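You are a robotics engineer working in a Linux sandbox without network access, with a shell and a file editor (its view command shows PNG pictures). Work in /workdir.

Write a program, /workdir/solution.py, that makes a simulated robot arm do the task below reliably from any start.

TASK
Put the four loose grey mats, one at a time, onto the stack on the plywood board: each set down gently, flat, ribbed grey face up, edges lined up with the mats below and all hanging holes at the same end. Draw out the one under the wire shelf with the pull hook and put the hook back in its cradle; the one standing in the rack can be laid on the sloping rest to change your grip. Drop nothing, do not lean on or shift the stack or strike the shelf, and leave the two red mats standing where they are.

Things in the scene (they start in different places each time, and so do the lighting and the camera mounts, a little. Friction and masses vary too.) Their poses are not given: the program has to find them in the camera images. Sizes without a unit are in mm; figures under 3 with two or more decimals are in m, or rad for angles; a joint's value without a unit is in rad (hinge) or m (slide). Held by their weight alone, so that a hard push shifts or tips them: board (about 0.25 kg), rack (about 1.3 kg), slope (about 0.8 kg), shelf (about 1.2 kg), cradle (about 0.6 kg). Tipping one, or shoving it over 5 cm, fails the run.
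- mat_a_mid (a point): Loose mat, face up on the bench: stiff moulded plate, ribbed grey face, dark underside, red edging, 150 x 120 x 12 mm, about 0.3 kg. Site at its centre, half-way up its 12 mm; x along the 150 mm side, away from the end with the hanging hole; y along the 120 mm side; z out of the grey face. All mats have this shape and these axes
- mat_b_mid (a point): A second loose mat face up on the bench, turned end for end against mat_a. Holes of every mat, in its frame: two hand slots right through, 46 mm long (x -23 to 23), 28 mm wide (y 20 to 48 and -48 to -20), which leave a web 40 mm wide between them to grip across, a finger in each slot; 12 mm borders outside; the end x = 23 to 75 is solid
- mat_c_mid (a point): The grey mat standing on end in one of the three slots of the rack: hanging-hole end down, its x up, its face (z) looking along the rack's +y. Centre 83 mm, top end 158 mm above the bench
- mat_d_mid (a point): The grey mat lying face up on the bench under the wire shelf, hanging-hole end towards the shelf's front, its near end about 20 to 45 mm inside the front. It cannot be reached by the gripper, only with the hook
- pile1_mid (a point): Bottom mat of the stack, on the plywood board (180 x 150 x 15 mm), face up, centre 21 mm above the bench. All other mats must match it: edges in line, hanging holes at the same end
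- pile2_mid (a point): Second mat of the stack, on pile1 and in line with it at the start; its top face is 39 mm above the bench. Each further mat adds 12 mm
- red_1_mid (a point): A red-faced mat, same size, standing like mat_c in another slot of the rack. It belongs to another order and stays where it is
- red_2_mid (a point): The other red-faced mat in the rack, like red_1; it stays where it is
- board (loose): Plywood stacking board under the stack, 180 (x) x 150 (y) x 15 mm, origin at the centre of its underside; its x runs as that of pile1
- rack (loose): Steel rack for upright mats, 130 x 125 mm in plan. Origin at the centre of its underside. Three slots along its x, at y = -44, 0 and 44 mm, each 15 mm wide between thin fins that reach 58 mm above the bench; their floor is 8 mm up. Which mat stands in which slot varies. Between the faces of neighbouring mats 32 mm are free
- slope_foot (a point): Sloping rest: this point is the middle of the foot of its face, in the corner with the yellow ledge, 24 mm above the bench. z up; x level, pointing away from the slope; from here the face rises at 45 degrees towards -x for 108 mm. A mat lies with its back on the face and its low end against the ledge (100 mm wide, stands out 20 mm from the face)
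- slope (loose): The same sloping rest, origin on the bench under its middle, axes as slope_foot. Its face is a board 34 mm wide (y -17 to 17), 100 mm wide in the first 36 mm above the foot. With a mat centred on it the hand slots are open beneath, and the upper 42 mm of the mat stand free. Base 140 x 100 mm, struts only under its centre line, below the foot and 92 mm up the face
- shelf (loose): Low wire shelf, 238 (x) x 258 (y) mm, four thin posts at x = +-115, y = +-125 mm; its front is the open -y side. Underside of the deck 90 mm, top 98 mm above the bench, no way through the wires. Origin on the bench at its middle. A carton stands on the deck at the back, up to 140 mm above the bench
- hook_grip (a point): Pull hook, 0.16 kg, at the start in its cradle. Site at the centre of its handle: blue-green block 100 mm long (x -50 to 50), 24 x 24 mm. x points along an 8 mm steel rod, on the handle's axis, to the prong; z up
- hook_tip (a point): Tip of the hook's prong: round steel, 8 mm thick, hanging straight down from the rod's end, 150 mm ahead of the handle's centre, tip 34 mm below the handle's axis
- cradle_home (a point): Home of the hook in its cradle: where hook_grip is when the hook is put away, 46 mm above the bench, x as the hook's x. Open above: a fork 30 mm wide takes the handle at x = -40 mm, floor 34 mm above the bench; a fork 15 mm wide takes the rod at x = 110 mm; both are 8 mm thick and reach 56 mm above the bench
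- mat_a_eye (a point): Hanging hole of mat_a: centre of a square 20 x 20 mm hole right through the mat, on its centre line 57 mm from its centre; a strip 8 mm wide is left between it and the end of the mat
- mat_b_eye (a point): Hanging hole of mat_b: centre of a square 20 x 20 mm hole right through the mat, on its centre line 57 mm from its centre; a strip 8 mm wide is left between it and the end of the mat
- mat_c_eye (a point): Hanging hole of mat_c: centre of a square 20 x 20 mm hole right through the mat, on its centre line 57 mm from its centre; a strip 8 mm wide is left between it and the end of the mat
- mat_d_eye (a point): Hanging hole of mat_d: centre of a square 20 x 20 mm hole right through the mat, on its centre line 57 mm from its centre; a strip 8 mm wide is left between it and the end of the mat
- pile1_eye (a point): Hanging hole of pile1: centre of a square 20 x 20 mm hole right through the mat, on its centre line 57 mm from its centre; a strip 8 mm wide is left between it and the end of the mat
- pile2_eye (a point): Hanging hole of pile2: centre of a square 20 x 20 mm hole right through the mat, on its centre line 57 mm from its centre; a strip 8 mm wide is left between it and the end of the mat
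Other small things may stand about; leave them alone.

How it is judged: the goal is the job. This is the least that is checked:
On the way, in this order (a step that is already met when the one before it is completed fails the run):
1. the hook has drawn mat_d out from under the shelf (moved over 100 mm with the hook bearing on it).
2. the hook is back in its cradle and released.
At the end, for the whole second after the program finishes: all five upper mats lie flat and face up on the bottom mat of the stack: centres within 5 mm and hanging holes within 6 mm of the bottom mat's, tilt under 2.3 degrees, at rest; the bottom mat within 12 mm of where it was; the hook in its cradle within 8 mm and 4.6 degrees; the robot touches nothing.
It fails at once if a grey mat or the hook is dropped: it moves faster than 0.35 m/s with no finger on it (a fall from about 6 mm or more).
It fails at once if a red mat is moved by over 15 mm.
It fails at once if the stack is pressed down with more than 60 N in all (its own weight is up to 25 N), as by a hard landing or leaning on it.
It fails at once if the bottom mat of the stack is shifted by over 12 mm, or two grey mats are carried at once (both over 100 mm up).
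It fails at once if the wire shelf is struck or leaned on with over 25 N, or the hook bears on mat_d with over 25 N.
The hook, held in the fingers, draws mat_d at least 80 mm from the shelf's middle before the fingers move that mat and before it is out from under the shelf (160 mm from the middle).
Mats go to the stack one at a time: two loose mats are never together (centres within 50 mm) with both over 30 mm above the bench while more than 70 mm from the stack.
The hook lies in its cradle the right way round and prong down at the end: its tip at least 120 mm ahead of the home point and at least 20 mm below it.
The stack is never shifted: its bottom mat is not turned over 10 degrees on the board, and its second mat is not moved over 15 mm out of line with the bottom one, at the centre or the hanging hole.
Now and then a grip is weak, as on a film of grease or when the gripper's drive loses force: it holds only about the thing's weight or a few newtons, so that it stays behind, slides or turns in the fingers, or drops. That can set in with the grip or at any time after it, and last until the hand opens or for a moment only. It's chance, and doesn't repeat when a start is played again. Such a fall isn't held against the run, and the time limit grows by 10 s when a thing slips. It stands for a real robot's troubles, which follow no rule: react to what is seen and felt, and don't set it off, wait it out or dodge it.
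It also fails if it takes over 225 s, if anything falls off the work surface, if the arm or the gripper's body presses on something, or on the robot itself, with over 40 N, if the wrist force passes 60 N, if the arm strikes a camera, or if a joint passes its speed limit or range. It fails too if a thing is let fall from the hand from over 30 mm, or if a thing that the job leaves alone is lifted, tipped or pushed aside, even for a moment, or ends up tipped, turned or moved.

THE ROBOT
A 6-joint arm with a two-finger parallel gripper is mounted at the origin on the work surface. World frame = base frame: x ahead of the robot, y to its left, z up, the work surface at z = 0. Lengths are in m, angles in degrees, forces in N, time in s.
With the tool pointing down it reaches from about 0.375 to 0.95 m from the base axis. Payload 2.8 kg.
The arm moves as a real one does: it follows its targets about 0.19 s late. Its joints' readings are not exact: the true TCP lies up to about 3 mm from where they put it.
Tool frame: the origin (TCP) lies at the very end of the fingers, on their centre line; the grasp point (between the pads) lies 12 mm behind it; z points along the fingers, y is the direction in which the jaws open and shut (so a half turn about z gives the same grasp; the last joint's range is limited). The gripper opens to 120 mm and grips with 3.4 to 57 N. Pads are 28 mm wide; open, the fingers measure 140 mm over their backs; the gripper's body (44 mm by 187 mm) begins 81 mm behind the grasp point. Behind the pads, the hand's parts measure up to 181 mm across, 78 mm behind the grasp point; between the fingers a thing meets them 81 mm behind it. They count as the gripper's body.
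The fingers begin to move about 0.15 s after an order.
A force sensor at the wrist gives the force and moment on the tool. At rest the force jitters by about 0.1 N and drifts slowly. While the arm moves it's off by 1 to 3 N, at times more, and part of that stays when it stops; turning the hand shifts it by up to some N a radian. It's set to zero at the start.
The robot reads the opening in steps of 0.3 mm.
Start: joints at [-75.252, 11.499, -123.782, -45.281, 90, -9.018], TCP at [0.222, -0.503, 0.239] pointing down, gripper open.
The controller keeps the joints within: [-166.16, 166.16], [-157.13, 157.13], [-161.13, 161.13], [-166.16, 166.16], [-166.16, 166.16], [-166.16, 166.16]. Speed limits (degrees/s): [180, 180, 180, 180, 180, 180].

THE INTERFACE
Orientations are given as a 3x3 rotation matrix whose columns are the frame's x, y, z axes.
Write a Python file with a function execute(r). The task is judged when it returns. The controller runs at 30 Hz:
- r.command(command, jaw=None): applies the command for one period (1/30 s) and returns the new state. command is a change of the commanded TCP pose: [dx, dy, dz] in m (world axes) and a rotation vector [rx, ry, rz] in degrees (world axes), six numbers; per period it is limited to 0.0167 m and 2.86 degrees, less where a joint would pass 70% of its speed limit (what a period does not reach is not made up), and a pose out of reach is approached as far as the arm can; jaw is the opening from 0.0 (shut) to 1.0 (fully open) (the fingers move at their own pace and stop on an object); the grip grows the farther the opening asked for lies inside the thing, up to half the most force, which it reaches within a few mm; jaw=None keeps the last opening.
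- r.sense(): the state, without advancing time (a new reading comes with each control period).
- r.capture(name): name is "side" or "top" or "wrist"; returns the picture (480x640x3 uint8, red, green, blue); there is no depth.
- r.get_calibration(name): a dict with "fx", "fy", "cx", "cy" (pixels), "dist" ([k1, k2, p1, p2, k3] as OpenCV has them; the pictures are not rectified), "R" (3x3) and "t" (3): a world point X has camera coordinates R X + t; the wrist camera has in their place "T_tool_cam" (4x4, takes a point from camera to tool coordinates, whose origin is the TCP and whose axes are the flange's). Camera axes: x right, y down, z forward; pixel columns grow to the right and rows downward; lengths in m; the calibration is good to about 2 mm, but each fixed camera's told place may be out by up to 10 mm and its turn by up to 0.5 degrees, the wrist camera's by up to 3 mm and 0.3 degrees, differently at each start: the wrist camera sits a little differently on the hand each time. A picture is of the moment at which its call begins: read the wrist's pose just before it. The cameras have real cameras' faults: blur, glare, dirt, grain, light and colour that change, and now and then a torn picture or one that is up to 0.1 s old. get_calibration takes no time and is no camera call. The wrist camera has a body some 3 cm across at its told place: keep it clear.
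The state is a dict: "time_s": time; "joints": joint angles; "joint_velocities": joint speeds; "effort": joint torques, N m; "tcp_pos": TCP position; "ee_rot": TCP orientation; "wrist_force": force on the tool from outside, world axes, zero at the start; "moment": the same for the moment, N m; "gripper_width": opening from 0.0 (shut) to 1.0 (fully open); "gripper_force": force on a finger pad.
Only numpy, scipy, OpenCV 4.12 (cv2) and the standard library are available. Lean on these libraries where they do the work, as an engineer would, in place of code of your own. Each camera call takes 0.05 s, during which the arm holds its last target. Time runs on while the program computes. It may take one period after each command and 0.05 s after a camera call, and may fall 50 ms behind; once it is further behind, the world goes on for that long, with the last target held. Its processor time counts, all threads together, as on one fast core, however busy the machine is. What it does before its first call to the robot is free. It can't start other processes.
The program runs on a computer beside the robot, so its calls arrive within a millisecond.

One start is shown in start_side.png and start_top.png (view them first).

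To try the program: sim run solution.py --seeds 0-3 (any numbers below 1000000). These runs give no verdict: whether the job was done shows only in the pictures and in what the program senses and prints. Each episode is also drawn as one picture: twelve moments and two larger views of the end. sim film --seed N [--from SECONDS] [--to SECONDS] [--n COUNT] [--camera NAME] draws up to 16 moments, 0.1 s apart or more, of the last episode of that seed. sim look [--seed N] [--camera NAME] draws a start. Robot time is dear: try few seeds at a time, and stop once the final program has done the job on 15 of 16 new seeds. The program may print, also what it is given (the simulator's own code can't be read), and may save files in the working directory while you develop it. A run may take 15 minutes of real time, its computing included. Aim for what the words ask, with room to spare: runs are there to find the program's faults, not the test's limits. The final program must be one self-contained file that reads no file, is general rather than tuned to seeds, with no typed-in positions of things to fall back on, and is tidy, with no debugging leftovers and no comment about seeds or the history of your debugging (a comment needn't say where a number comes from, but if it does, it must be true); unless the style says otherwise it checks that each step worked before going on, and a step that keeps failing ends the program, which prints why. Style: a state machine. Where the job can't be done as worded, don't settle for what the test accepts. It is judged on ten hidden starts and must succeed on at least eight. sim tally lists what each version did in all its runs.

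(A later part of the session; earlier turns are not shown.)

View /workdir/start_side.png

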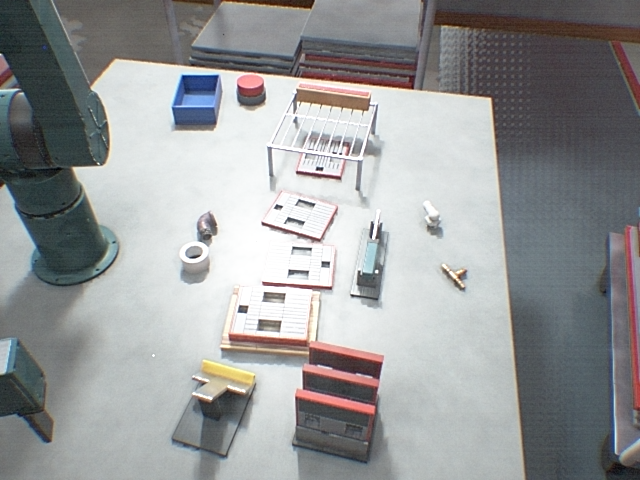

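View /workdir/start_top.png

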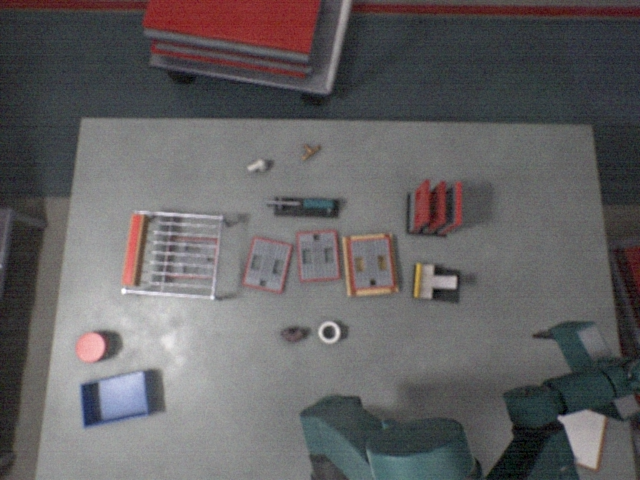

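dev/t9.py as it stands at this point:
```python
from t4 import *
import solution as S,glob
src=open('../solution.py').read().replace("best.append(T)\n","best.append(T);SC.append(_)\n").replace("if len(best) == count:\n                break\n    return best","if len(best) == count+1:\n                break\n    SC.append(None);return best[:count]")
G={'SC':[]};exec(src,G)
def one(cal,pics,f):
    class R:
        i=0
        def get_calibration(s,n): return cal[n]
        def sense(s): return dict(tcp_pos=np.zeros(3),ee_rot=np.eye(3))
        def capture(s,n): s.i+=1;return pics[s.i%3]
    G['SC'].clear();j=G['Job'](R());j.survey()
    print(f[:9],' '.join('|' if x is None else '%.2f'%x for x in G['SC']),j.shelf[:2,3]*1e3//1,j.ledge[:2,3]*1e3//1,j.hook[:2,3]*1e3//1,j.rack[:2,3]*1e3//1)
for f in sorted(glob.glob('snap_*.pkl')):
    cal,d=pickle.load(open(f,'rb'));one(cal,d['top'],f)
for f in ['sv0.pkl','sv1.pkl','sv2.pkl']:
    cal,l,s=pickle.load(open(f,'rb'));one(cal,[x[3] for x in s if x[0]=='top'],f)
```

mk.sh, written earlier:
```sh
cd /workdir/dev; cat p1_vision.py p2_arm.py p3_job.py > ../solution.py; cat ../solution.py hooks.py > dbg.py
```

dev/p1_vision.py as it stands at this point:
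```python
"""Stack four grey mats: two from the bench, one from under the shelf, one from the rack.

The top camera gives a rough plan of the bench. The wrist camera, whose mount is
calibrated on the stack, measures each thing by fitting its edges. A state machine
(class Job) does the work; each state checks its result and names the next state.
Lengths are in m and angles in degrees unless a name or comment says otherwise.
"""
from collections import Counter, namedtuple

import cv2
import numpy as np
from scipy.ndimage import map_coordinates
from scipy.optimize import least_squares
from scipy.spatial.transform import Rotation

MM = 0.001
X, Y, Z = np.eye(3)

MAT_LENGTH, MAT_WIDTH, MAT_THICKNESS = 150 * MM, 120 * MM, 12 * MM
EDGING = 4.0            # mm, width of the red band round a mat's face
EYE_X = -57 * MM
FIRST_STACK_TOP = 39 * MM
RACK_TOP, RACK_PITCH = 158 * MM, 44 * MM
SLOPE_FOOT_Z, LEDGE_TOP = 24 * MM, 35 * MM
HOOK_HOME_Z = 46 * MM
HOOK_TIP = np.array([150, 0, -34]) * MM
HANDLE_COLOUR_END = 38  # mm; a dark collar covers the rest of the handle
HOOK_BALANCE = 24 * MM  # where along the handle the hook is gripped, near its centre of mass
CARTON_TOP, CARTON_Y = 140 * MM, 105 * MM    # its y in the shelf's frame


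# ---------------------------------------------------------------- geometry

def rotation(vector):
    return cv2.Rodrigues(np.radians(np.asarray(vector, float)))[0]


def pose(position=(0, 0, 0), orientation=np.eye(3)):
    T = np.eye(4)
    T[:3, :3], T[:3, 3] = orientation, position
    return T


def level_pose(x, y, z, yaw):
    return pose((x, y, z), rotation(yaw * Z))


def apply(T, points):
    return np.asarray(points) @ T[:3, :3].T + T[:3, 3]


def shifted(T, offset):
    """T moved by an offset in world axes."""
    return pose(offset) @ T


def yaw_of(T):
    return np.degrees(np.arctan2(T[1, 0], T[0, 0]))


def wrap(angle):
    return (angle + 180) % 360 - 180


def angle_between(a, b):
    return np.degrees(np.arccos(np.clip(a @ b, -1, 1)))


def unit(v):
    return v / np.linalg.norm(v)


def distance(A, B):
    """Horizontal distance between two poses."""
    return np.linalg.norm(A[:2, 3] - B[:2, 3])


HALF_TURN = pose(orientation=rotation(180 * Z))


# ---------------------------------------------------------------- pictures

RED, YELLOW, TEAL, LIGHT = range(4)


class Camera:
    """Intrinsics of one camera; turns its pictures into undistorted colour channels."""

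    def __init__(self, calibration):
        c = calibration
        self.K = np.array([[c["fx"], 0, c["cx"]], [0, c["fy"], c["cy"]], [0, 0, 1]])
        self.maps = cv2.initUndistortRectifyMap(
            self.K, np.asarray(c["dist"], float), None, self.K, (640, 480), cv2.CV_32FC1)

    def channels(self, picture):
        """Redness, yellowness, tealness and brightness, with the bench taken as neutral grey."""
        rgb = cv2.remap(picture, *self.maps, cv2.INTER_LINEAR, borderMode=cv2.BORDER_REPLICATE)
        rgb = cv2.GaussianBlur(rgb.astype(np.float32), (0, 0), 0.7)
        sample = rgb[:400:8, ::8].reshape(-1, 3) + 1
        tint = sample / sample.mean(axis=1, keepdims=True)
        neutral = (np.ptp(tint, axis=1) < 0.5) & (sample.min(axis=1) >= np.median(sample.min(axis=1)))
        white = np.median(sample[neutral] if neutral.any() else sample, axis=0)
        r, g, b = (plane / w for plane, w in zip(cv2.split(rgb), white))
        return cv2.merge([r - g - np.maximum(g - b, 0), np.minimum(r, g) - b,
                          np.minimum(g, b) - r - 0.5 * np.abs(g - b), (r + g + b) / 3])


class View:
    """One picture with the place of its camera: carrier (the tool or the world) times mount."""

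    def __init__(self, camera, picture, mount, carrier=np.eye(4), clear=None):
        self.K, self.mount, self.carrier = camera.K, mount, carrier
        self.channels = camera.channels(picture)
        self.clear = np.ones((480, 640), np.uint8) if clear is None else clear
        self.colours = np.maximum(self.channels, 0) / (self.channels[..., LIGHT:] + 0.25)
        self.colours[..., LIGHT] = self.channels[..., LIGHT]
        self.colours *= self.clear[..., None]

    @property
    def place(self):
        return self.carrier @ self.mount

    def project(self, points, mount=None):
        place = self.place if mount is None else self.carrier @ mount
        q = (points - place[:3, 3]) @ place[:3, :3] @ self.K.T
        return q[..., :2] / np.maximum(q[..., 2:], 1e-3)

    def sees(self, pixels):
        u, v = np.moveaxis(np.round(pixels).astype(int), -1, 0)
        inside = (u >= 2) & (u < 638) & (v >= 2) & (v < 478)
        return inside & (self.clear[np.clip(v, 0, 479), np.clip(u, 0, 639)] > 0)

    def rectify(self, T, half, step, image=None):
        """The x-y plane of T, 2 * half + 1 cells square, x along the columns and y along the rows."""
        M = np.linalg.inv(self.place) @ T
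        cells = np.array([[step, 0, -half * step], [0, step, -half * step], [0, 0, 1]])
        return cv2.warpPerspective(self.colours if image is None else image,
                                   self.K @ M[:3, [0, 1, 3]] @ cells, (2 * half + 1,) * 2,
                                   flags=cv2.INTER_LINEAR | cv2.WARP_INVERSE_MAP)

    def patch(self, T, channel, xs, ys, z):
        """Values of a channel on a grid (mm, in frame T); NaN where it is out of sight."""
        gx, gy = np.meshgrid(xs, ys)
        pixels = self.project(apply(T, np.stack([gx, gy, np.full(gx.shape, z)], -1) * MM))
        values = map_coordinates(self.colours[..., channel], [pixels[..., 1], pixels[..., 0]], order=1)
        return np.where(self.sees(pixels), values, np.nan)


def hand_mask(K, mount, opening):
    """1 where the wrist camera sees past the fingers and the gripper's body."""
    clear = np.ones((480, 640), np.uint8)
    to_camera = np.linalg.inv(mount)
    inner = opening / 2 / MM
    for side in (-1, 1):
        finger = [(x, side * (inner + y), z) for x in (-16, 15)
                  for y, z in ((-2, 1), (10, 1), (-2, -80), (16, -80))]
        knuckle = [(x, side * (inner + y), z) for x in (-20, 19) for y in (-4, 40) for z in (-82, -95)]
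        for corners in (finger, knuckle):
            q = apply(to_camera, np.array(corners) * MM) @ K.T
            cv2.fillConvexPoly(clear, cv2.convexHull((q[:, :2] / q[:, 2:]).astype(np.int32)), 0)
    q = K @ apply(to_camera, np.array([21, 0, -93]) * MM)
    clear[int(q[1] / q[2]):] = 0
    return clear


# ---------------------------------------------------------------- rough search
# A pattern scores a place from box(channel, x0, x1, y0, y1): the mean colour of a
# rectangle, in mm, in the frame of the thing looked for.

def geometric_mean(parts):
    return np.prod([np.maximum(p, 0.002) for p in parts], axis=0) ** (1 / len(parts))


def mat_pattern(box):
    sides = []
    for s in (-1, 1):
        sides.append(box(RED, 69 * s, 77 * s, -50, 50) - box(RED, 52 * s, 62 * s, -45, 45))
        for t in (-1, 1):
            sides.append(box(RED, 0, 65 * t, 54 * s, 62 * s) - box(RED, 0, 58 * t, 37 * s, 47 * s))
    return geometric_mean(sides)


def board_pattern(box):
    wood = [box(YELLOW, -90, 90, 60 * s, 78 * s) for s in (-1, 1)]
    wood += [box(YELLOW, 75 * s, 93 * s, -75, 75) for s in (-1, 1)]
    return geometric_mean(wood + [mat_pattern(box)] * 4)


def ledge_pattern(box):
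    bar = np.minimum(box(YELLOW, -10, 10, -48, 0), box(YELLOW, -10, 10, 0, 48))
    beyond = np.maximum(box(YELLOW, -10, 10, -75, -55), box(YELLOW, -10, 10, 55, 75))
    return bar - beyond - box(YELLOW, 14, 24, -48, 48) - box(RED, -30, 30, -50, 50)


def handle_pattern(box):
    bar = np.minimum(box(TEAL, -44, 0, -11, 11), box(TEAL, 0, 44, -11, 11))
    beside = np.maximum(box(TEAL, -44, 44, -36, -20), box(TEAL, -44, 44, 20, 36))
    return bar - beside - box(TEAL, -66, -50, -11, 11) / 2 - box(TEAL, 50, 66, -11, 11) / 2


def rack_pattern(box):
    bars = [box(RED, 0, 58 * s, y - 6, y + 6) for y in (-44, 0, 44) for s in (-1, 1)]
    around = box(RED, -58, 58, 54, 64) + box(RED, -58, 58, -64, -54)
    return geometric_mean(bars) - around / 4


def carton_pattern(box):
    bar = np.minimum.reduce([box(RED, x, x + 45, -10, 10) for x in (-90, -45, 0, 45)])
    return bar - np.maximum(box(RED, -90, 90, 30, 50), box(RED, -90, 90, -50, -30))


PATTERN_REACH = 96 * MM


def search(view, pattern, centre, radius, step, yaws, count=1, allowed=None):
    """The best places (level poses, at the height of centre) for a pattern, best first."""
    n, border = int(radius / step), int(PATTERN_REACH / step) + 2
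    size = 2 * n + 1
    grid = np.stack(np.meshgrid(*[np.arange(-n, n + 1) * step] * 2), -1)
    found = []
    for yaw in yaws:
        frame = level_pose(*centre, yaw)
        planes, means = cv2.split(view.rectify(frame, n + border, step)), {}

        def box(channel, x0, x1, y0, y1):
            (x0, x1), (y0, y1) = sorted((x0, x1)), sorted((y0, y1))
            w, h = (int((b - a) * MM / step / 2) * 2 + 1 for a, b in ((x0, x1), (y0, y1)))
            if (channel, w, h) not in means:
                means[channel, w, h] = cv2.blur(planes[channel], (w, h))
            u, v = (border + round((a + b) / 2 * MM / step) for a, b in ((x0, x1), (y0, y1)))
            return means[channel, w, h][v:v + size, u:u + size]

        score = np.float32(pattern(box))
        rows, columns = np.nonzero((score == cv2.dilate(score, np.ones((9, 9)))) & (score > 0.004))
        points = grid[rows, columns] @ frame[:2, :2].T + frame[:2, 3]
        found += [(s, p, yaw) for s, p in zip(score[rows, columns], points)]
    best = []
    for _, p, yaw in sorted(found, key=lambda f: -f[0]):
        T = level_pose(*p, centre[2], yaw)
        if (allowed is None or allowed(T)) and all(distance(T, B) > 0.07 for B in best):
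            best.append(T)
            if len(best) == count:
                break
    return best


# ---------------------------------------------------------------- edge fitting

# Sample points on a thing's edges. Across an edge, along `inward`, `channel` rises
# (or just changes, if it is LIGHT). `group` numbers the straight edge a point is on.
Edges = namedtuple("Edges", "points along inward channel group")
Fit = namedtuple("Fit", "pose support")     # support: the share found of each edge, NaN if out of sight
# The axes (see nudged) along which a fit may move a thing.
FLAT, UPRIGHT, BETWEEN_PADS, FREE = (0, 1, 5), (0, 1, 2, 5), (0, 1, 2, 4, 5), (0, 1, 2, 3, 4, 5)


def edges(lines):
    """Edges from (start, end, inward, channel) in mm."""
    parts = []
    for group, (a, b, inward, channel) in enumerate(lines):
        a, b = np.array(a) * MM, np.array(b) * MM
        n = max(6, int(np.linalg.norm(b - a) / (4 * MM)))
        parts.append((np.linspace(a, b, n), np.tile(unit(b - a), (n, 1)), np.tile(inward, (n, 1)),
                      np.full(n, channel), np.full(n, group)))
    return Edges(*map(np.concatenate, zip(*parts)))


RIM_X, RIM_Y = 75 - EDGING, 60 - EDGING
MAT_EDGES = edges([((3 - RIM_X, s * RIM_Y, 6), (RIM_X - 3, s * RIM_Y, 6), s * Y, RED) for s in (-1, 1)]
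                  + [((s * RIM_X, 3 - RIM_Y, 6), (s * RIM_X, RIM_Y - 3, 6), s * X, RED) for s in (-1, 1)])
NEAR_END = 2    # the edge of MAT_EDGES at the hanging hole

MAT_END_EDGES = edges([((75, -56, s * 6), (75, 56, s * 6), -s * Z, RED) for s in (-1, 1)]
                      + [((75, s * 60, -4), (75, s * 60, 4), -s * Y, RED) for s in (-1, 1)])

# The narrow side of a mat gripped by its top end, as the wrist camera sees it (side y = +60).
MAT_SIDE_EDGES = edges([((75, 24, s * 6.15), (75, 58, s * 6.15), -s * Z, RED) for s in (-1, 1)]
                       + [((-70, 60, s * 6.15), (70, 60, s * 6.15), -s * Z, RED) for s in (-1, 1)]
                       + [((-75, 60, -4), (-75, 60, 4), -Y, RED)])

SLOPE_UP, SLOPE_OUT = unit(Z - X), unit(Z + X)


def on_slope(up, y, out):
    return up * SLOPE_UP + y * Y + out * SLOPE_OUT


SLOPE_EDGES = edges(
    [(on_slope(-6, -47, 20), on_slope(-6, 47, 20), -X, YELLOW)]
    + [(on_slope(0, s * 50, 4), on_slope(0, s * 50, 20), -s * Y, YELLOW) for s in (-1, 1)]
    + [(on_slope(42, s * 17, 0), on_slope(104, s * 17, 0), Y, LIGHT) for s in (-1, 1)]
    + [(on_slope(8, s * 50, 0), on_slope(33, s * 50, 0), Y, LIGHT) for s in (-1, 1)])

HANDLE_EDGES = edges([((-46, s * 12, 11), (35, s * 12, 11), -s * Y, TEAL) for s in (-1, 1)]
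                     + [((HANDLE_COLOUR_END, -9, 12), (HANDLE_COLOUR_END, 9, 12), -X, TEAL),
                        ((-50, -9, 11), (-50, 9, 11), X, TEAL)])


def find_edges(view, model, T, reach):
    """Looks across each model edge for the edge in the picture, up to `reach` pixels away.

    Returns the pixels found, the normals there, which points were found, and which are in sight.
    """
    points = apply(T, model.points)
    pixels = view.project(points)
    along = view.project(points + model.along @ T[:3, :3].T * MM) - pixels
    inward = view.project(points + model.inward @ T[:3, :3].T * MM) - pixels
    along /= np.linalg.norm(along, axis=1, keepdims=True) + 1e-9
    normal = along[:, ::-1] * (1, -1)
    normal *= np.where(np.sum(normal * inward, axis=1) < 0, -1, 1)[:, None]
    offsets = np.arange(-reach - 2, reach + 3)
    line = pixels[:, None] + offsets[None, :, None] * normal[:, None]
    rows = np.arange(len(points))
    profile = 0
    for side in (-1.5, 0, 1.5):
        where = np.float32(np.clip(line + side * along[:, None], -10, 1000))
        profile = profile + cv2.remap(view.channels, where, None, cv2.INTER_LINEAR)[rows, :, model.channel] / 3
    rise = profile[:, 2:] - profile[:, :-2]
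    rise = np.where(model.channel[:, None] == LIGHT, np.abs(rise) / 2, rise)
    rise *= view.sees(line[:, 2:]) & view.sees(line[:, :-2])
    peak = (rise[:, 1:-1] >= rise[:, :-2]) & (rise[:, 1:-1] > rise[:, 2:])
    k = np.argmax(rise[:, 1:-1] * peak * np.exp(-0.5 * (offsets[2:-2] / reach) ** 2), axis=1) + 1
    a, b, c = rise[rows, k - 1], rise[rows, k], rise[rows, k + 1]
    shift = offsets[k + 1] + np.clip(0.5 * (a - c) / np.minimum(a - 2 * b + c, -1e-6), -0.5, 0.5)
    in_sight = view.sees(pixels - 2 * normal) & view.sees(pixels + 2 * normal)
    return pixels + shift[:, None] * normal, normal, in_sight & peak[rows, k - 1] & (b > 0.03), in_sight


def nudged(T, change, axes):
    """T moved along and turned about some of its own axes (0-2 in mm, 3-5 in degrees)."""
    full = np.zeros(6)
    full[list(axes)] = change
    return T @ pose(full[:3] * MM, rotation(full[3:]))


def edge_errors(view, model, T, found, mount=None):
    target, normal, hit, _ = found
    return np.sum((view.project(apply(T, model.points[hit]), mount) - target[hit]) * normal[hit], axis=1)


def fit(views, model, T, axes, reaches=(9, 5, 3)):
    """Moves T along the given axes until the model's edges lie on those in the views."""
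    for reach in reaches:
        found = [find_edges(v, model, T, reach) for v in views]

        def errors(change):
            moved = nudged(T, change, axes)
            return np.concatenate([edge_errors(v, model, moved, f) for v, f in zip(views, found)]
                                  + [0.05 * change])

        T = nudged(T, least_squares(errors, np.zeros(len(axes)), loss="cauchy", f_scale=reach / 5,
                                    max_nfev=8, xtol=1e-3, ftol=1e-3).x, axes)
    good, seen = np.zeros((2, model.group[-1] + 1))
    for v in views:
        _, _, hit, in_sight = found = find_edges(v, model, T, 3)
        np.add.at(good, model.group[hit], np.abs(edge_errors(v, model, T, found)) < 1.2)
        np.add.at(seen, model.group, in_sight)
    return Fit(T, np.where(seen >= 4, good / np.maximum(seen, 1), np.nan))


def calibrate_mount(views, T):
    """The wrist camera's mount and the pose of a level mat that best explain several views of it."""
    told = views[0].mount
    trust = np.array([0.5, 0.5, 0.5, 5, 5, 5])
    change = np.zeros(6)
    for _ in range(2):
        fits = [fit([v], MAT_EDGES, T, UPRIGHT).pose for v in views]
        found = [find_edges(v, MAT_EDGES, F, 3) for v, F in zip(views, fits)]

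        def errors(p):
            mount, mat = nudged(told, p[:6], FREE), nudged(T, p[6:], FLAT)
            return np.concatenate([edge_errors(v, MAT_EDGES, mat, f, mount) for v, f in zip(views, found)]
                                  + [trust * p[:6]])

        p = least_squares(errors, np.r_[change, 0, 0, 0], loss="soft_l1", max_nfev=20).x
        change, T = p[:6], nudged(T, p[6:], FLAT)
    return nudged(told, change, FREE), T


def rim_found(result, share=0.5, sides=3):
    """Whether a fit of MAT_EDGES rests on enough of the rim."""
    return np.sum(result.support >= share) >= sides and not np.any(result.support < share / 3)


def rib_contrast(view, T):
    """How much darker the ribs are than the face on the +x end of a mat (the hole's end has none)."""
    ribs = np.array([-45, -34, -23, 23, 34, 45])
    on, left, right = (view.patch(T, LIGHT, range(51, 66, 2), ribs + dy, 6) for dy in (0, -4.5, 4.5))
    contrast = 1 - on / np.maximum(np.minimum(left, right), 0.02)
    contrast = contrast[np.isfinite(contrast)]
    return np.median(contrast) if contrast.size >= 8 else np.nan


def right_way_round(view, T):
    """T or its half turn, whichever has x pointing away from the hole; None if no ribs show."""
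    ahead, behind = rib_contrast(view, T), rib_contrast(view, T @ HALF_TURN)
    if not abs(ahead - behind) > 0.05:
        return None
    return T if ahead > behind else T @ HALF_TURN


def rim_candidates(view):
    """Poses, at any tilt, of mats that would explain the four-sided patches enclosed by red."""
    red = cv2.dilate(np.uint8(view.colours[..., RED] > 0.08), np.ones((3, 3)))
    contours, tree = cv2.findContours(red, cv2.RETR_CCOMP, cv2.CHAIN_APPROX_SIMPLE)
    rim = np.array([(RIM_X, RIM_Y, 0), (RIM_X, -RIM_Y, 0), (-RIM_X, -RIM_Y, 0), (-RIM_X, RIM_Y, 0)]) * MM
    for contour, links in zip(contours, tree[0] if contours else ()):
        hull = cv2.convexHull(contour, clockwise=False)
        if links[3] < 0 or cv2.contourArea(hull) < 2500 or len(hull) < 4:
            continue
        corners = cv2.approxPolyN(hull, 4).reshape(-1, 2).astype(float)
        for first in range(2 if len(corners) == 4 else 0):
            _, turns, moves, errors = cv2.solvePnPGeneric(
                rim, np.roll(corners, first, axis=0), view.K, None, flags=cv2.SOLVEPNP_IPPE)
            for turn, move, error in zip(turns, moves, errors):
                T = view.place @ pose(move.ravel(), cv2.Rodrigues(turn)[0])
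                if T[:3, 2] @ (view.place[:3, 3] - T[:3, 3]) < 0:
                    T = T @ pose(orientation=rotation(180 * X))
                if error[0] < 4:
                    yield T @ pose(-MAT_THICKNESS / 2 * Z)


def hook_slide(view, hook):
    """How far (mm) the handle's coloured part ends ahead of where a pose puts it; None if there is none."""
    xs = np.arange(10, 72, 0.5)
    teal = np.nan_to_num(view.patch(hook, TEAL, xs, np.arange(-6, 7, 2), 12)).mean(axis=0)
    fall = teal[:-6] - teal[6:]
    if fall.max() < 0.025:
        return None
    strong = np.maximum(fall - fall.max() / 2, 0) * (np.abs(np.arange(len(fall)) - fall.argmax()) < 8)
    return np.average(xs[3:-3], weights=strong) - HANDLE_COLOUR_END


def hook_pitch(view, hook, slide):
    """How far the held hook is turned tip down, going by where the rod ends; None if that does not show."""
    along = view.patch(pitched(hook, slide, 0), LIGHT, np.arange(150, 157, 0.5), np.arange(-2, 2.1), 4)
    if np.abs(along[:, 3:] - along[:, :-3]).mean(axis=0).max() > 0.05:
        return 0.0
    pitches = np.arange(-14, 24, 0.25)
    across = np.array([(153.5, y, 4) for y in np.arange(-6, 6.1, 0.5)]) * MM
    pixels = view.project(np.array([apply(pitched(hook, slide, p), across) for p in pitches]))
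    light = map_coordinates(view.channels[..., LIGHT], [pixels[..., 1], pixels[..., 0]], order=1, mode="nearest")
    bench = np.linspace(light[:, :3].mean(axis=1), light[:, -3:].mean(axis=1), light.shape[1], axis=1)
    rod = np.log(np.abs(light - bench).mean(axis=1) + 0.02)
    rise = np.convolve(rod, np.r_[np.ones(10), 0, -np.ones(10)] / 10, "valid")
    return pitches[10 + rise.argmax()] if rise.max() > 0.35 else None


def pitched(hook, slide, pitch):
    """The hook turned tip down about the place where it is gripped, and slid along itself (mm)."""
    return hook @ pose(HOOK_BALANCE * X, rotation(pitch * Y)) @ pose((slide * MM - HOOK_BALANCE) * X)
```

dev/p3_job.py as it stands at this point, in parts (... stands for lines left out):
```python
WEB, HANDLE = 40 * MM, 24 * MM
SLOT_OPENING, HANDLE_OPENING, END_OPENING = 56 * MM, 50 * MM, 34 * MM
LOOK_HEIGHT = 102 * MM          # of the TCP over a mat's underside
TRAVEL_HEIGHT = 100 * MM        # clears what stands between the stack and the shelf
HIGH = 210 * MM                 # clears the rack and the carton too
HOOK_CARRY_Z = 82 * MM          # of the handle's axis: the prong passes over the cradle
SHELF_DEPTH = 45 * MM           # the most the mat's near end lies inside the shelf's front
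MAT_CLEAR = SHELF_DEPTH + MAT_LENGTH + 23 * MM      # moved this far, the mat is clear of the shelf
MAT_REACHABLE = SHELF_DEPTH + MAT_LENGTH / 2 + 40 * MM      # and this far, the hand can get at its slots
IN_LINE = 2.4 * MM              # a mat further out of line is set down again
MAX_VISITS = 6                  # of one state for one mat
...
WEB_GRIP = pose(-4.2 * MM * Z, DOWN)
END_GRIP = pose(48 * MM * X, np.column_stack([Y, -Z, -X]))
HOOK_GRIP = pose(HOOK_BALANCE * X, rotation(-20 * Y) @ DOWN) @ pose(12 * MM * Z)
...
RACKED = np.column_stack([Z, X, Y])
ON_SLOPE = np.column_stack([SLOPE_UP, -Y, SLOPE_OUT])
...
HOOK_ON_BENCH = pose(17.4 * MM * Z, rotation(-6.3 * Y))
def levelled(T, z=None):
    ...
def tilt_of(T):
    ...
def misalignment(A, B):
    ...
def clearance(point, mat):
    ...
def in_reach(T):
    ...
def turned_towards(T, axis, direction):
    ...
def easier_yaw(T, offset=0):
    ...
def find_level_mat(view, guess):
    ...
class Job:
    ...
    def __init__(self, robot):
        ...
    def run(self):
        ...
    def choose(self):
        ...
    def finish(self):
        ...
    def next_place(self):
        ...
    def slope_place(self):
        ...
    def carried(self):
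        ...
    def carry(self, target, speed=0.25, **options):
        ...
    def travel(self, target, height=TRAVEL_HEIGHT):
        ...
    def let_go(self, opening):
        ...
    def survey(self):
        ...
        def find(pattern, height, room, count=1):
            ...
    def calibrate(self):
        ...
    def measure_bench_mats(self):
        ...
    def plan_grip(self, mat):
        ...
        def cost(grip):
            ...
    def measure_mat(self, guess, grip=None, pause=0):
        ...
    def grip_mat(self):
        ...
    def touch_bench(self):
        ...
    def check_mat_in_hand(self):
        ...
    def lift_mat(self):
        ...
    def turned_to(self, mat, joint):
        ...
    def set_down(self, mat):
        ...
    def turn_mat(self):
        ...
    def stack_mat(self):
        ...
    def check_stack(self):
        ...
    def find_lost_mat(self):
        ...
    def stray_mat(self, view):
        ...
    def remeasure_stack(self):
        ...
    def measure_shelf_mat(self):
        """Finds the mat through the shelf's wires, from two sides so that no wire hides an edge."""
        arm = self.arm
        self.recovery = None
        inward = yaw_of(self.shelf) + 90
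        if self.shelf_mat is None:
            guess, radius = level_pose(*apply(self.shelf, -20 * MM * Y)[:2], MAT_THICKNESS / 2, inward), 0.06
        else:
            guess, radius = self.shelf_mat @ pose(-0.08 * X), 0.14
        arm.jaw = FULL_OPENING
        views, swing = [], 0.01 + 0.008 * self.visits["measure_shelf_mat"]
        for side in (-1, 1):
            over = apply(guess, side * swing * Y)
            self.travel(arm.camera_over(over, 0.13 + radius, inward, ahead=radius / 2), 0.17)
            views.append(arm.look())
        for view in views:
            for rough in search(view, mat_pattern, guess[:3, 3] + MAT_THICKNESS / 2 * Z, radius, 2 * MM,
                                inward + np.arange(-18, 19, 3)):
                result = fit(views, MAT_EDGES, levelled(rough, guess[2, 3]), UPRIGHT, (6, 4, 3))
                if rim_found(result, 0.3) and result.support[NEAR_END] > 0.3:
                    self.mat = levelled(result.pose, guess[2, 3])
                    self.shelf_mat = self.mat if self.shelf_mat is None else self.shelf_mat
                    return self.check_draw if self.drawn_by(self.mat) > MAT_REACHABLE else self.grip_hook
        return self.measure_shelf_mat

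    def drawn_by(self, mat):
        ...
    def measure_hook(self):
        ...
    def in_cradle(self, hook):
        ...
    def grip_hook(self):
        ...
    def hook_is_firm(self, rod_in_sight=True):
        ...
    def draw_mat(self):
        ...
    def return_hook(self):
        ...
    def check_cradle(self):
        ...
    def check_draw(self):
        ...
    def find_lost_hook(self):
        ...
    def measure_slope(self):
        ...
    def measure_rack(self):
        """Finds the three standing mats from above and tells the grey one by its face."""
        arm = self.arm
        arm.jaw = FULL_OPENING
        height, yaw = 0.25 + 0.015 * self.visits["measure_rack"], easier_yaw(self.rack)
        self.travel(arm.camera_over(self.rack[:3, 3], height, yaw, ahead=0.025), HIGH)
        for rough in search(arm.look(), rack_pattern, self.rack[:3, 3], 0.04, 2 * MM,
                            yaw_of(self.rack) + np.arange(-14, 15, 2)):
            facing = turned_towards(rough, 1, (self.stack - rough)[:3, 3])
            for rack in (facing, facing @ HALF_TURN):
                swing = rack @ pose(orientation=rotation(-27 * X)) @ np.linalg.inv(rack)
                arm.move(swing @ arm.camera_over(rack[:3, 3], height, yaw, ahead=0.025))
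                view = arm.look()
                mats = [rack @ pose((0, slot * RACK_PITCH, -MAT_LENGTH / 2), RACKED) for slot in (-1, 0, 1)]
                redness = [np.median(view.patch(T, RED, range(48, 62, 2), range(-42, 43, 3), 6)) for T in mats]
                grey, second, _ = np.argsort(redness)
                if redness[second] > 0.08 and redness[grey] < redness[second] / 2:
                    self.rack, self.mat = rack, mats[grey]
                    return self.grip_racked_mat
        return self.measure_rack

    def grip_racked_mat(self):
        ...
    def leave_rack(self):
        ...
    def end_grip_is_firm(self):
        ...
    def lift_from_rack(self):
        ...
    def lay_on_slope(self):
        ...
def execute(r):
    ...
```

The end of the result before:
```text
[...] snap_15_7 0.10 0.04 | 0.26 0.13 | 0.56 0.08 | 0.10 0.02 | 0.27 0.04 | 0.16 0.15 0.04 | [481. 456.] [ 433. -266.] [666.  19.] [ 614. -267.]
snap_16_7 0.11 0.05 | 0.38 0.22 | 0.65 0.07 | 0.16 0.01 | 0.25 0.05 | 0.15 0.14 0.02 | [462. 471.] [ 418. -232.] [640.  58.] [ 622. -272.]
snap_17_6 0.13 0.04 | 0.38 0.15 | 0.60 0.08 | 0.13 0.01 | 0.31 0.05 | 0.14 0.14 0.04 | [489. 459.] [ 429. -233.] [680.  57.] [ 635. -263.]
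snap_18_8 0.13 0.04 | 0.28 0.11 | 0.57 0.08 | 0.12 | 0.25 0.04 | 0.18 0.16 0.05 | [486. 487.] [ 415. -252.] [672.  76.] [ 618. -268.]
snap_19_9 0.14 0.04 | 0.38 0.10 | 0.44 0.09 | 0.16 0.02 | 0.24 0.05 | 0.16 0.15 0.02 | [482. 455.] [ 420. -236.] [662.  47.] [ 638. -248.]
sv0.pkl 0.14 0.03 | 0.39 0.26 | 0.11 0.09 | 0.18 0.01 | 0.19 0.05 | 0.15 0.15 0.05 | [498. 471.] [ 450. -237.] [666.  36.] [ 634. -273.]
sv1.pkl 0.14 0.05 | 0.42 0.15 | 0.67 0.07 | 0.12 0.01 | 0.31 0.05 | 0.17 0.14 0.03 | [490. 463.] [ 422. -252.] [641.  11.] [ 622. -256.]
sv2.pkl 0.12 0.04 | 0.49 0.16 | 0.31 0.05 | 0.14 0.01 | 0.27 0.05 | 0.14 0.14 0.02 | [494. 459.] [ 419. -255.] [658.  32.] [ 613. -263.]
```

```bash
cd /workdir/dev; python3 - <<'E'
s=open('p1_vision.py').read()
s=s.replace('''    return geometric_mean(wood + [mat_pattern(box)] * 4)''','''    wood += [box(YELLOW, -20, 20, 23 * s, 45 * s) for s in (-1, 1)]
    return geometric_mean([np.median(wood, axis=0), mat_pattern(box)])''')
s=s.replace('''    bar = np.minimum.reduce([box(RED, x, x + 45, -10, 10) for x in (-90, -45, 0, 45)])
    return bar - np.maximum(box(RED, -90, 90, 30, 50), box(RED, -90, 90, -50, -30))''','''    def warm(*rectangle):
        return box(RED, *rectangle) + box(YELLOW, *rectangle)

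    bar = geometric_mean([warm(x, x + 45, y, y + 20) for x in (-90, -45, 0, 45) for y in (-20, 0)])
    return bar - np.maximum(warm(-90, 90, 50, 70), warm(-90, 90, -70, -50))''')
s=s.replace("CARTON_Y = 140 * MM, 105 * MM","CARTON_Y = 140 * MM, 100 * MM")
s=s.replace("np.prod([np.maximum(p, 0.002) for p in parts], axis=0) ** (1 / len(parts))","np.prod([np.maximum(p, 0.002) for p in parts], axis=0) ** np.float32(1 / len(parts))")
open('p1_vision.py','w').write(s)
s=open('p3_job.py').read()
s=s.replace('''        for rough in search(arm.look(), rack_pattern, self.rack[:3, 3], 0.04, 2 * MM,
                            yaw_of(self.rack) + np.arange(-14, 15, 2)):
''','''        for rough in search(arm.look(), rack_pattern, self.rack[:3, 3], 0.09, 2 * MM, range(0, 180, 3)):
            self.rack, yaw = rough, easier_yaw(rough)
''')
s=s.replace('''            guess, radius = level_pose(*apply(self.shelf, -20 * MM * Y)[:2], MAT_THICKNESS / 2, inward), 0.06
''','''            guess = level_pose(*apply(self.shelf, -20 * MM * Y)[:2], MAT_THICKNESS / 2, inward)
            radius = 0.045 + 0.015 * self.visits["measure_shelf_mat"]
''')
open('p3_job.py','w').write(s)
E
sh mk.sh; time python3 t9.py
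```

```text
snap_00_8 0.12 0.03 | 0.35 0.09 | 0.26 0.10 | 0.14 0.01 | 0.21 0.04 | 0.13 0.12 0.03 | [490. 472.] [ 434. -237.] [676.  57.] [ 638. -273.]
snap_01_6 0.14 0.06 | 0.35 0.23 | 0.55 0.18 | 0.15 | 0.31 0.04 | 0.16 0.16 0.03 | [518. 472.] [ 426. -257.] [670.  47.] [ 620. -254.]
snap_02_4 0.15 0.06 | 0.41 0.22 | 0.53 0.22 | 0.16 0.01 | 0.30 0.05 | 0.16 0.15 0.02 | [482. 472.] [ 426. -261.] [661.  24.] [ 634. -276.]
Traceback (most recent call last):
  File "/workdir/dev/t9.py", line 14, in <module>
    cal,d=pickle.load(open(f,'rb'));one(cal,d['top'],f)
                                    ~~~^^^^^^^^^^^^^^^^
  File "/workdir/dev/t9.py", line 12, in one
    print(f[:9],' '.join('|' if x is None else '%.2f'%x for x in G['SC']),j.shelf[:2,3]*1e3//1,j.ledge[:2,3]*1e3//1,j.hook[:2,3]*1e3//1,j.rack[:2,3]*1e3//1)
                                                                          ~~~~~~~^^^^^^
TypeError: 'NoneType' object is not subscriptable

real	0m14.549s
user	0m11.161s
sys	0m0.933s
```

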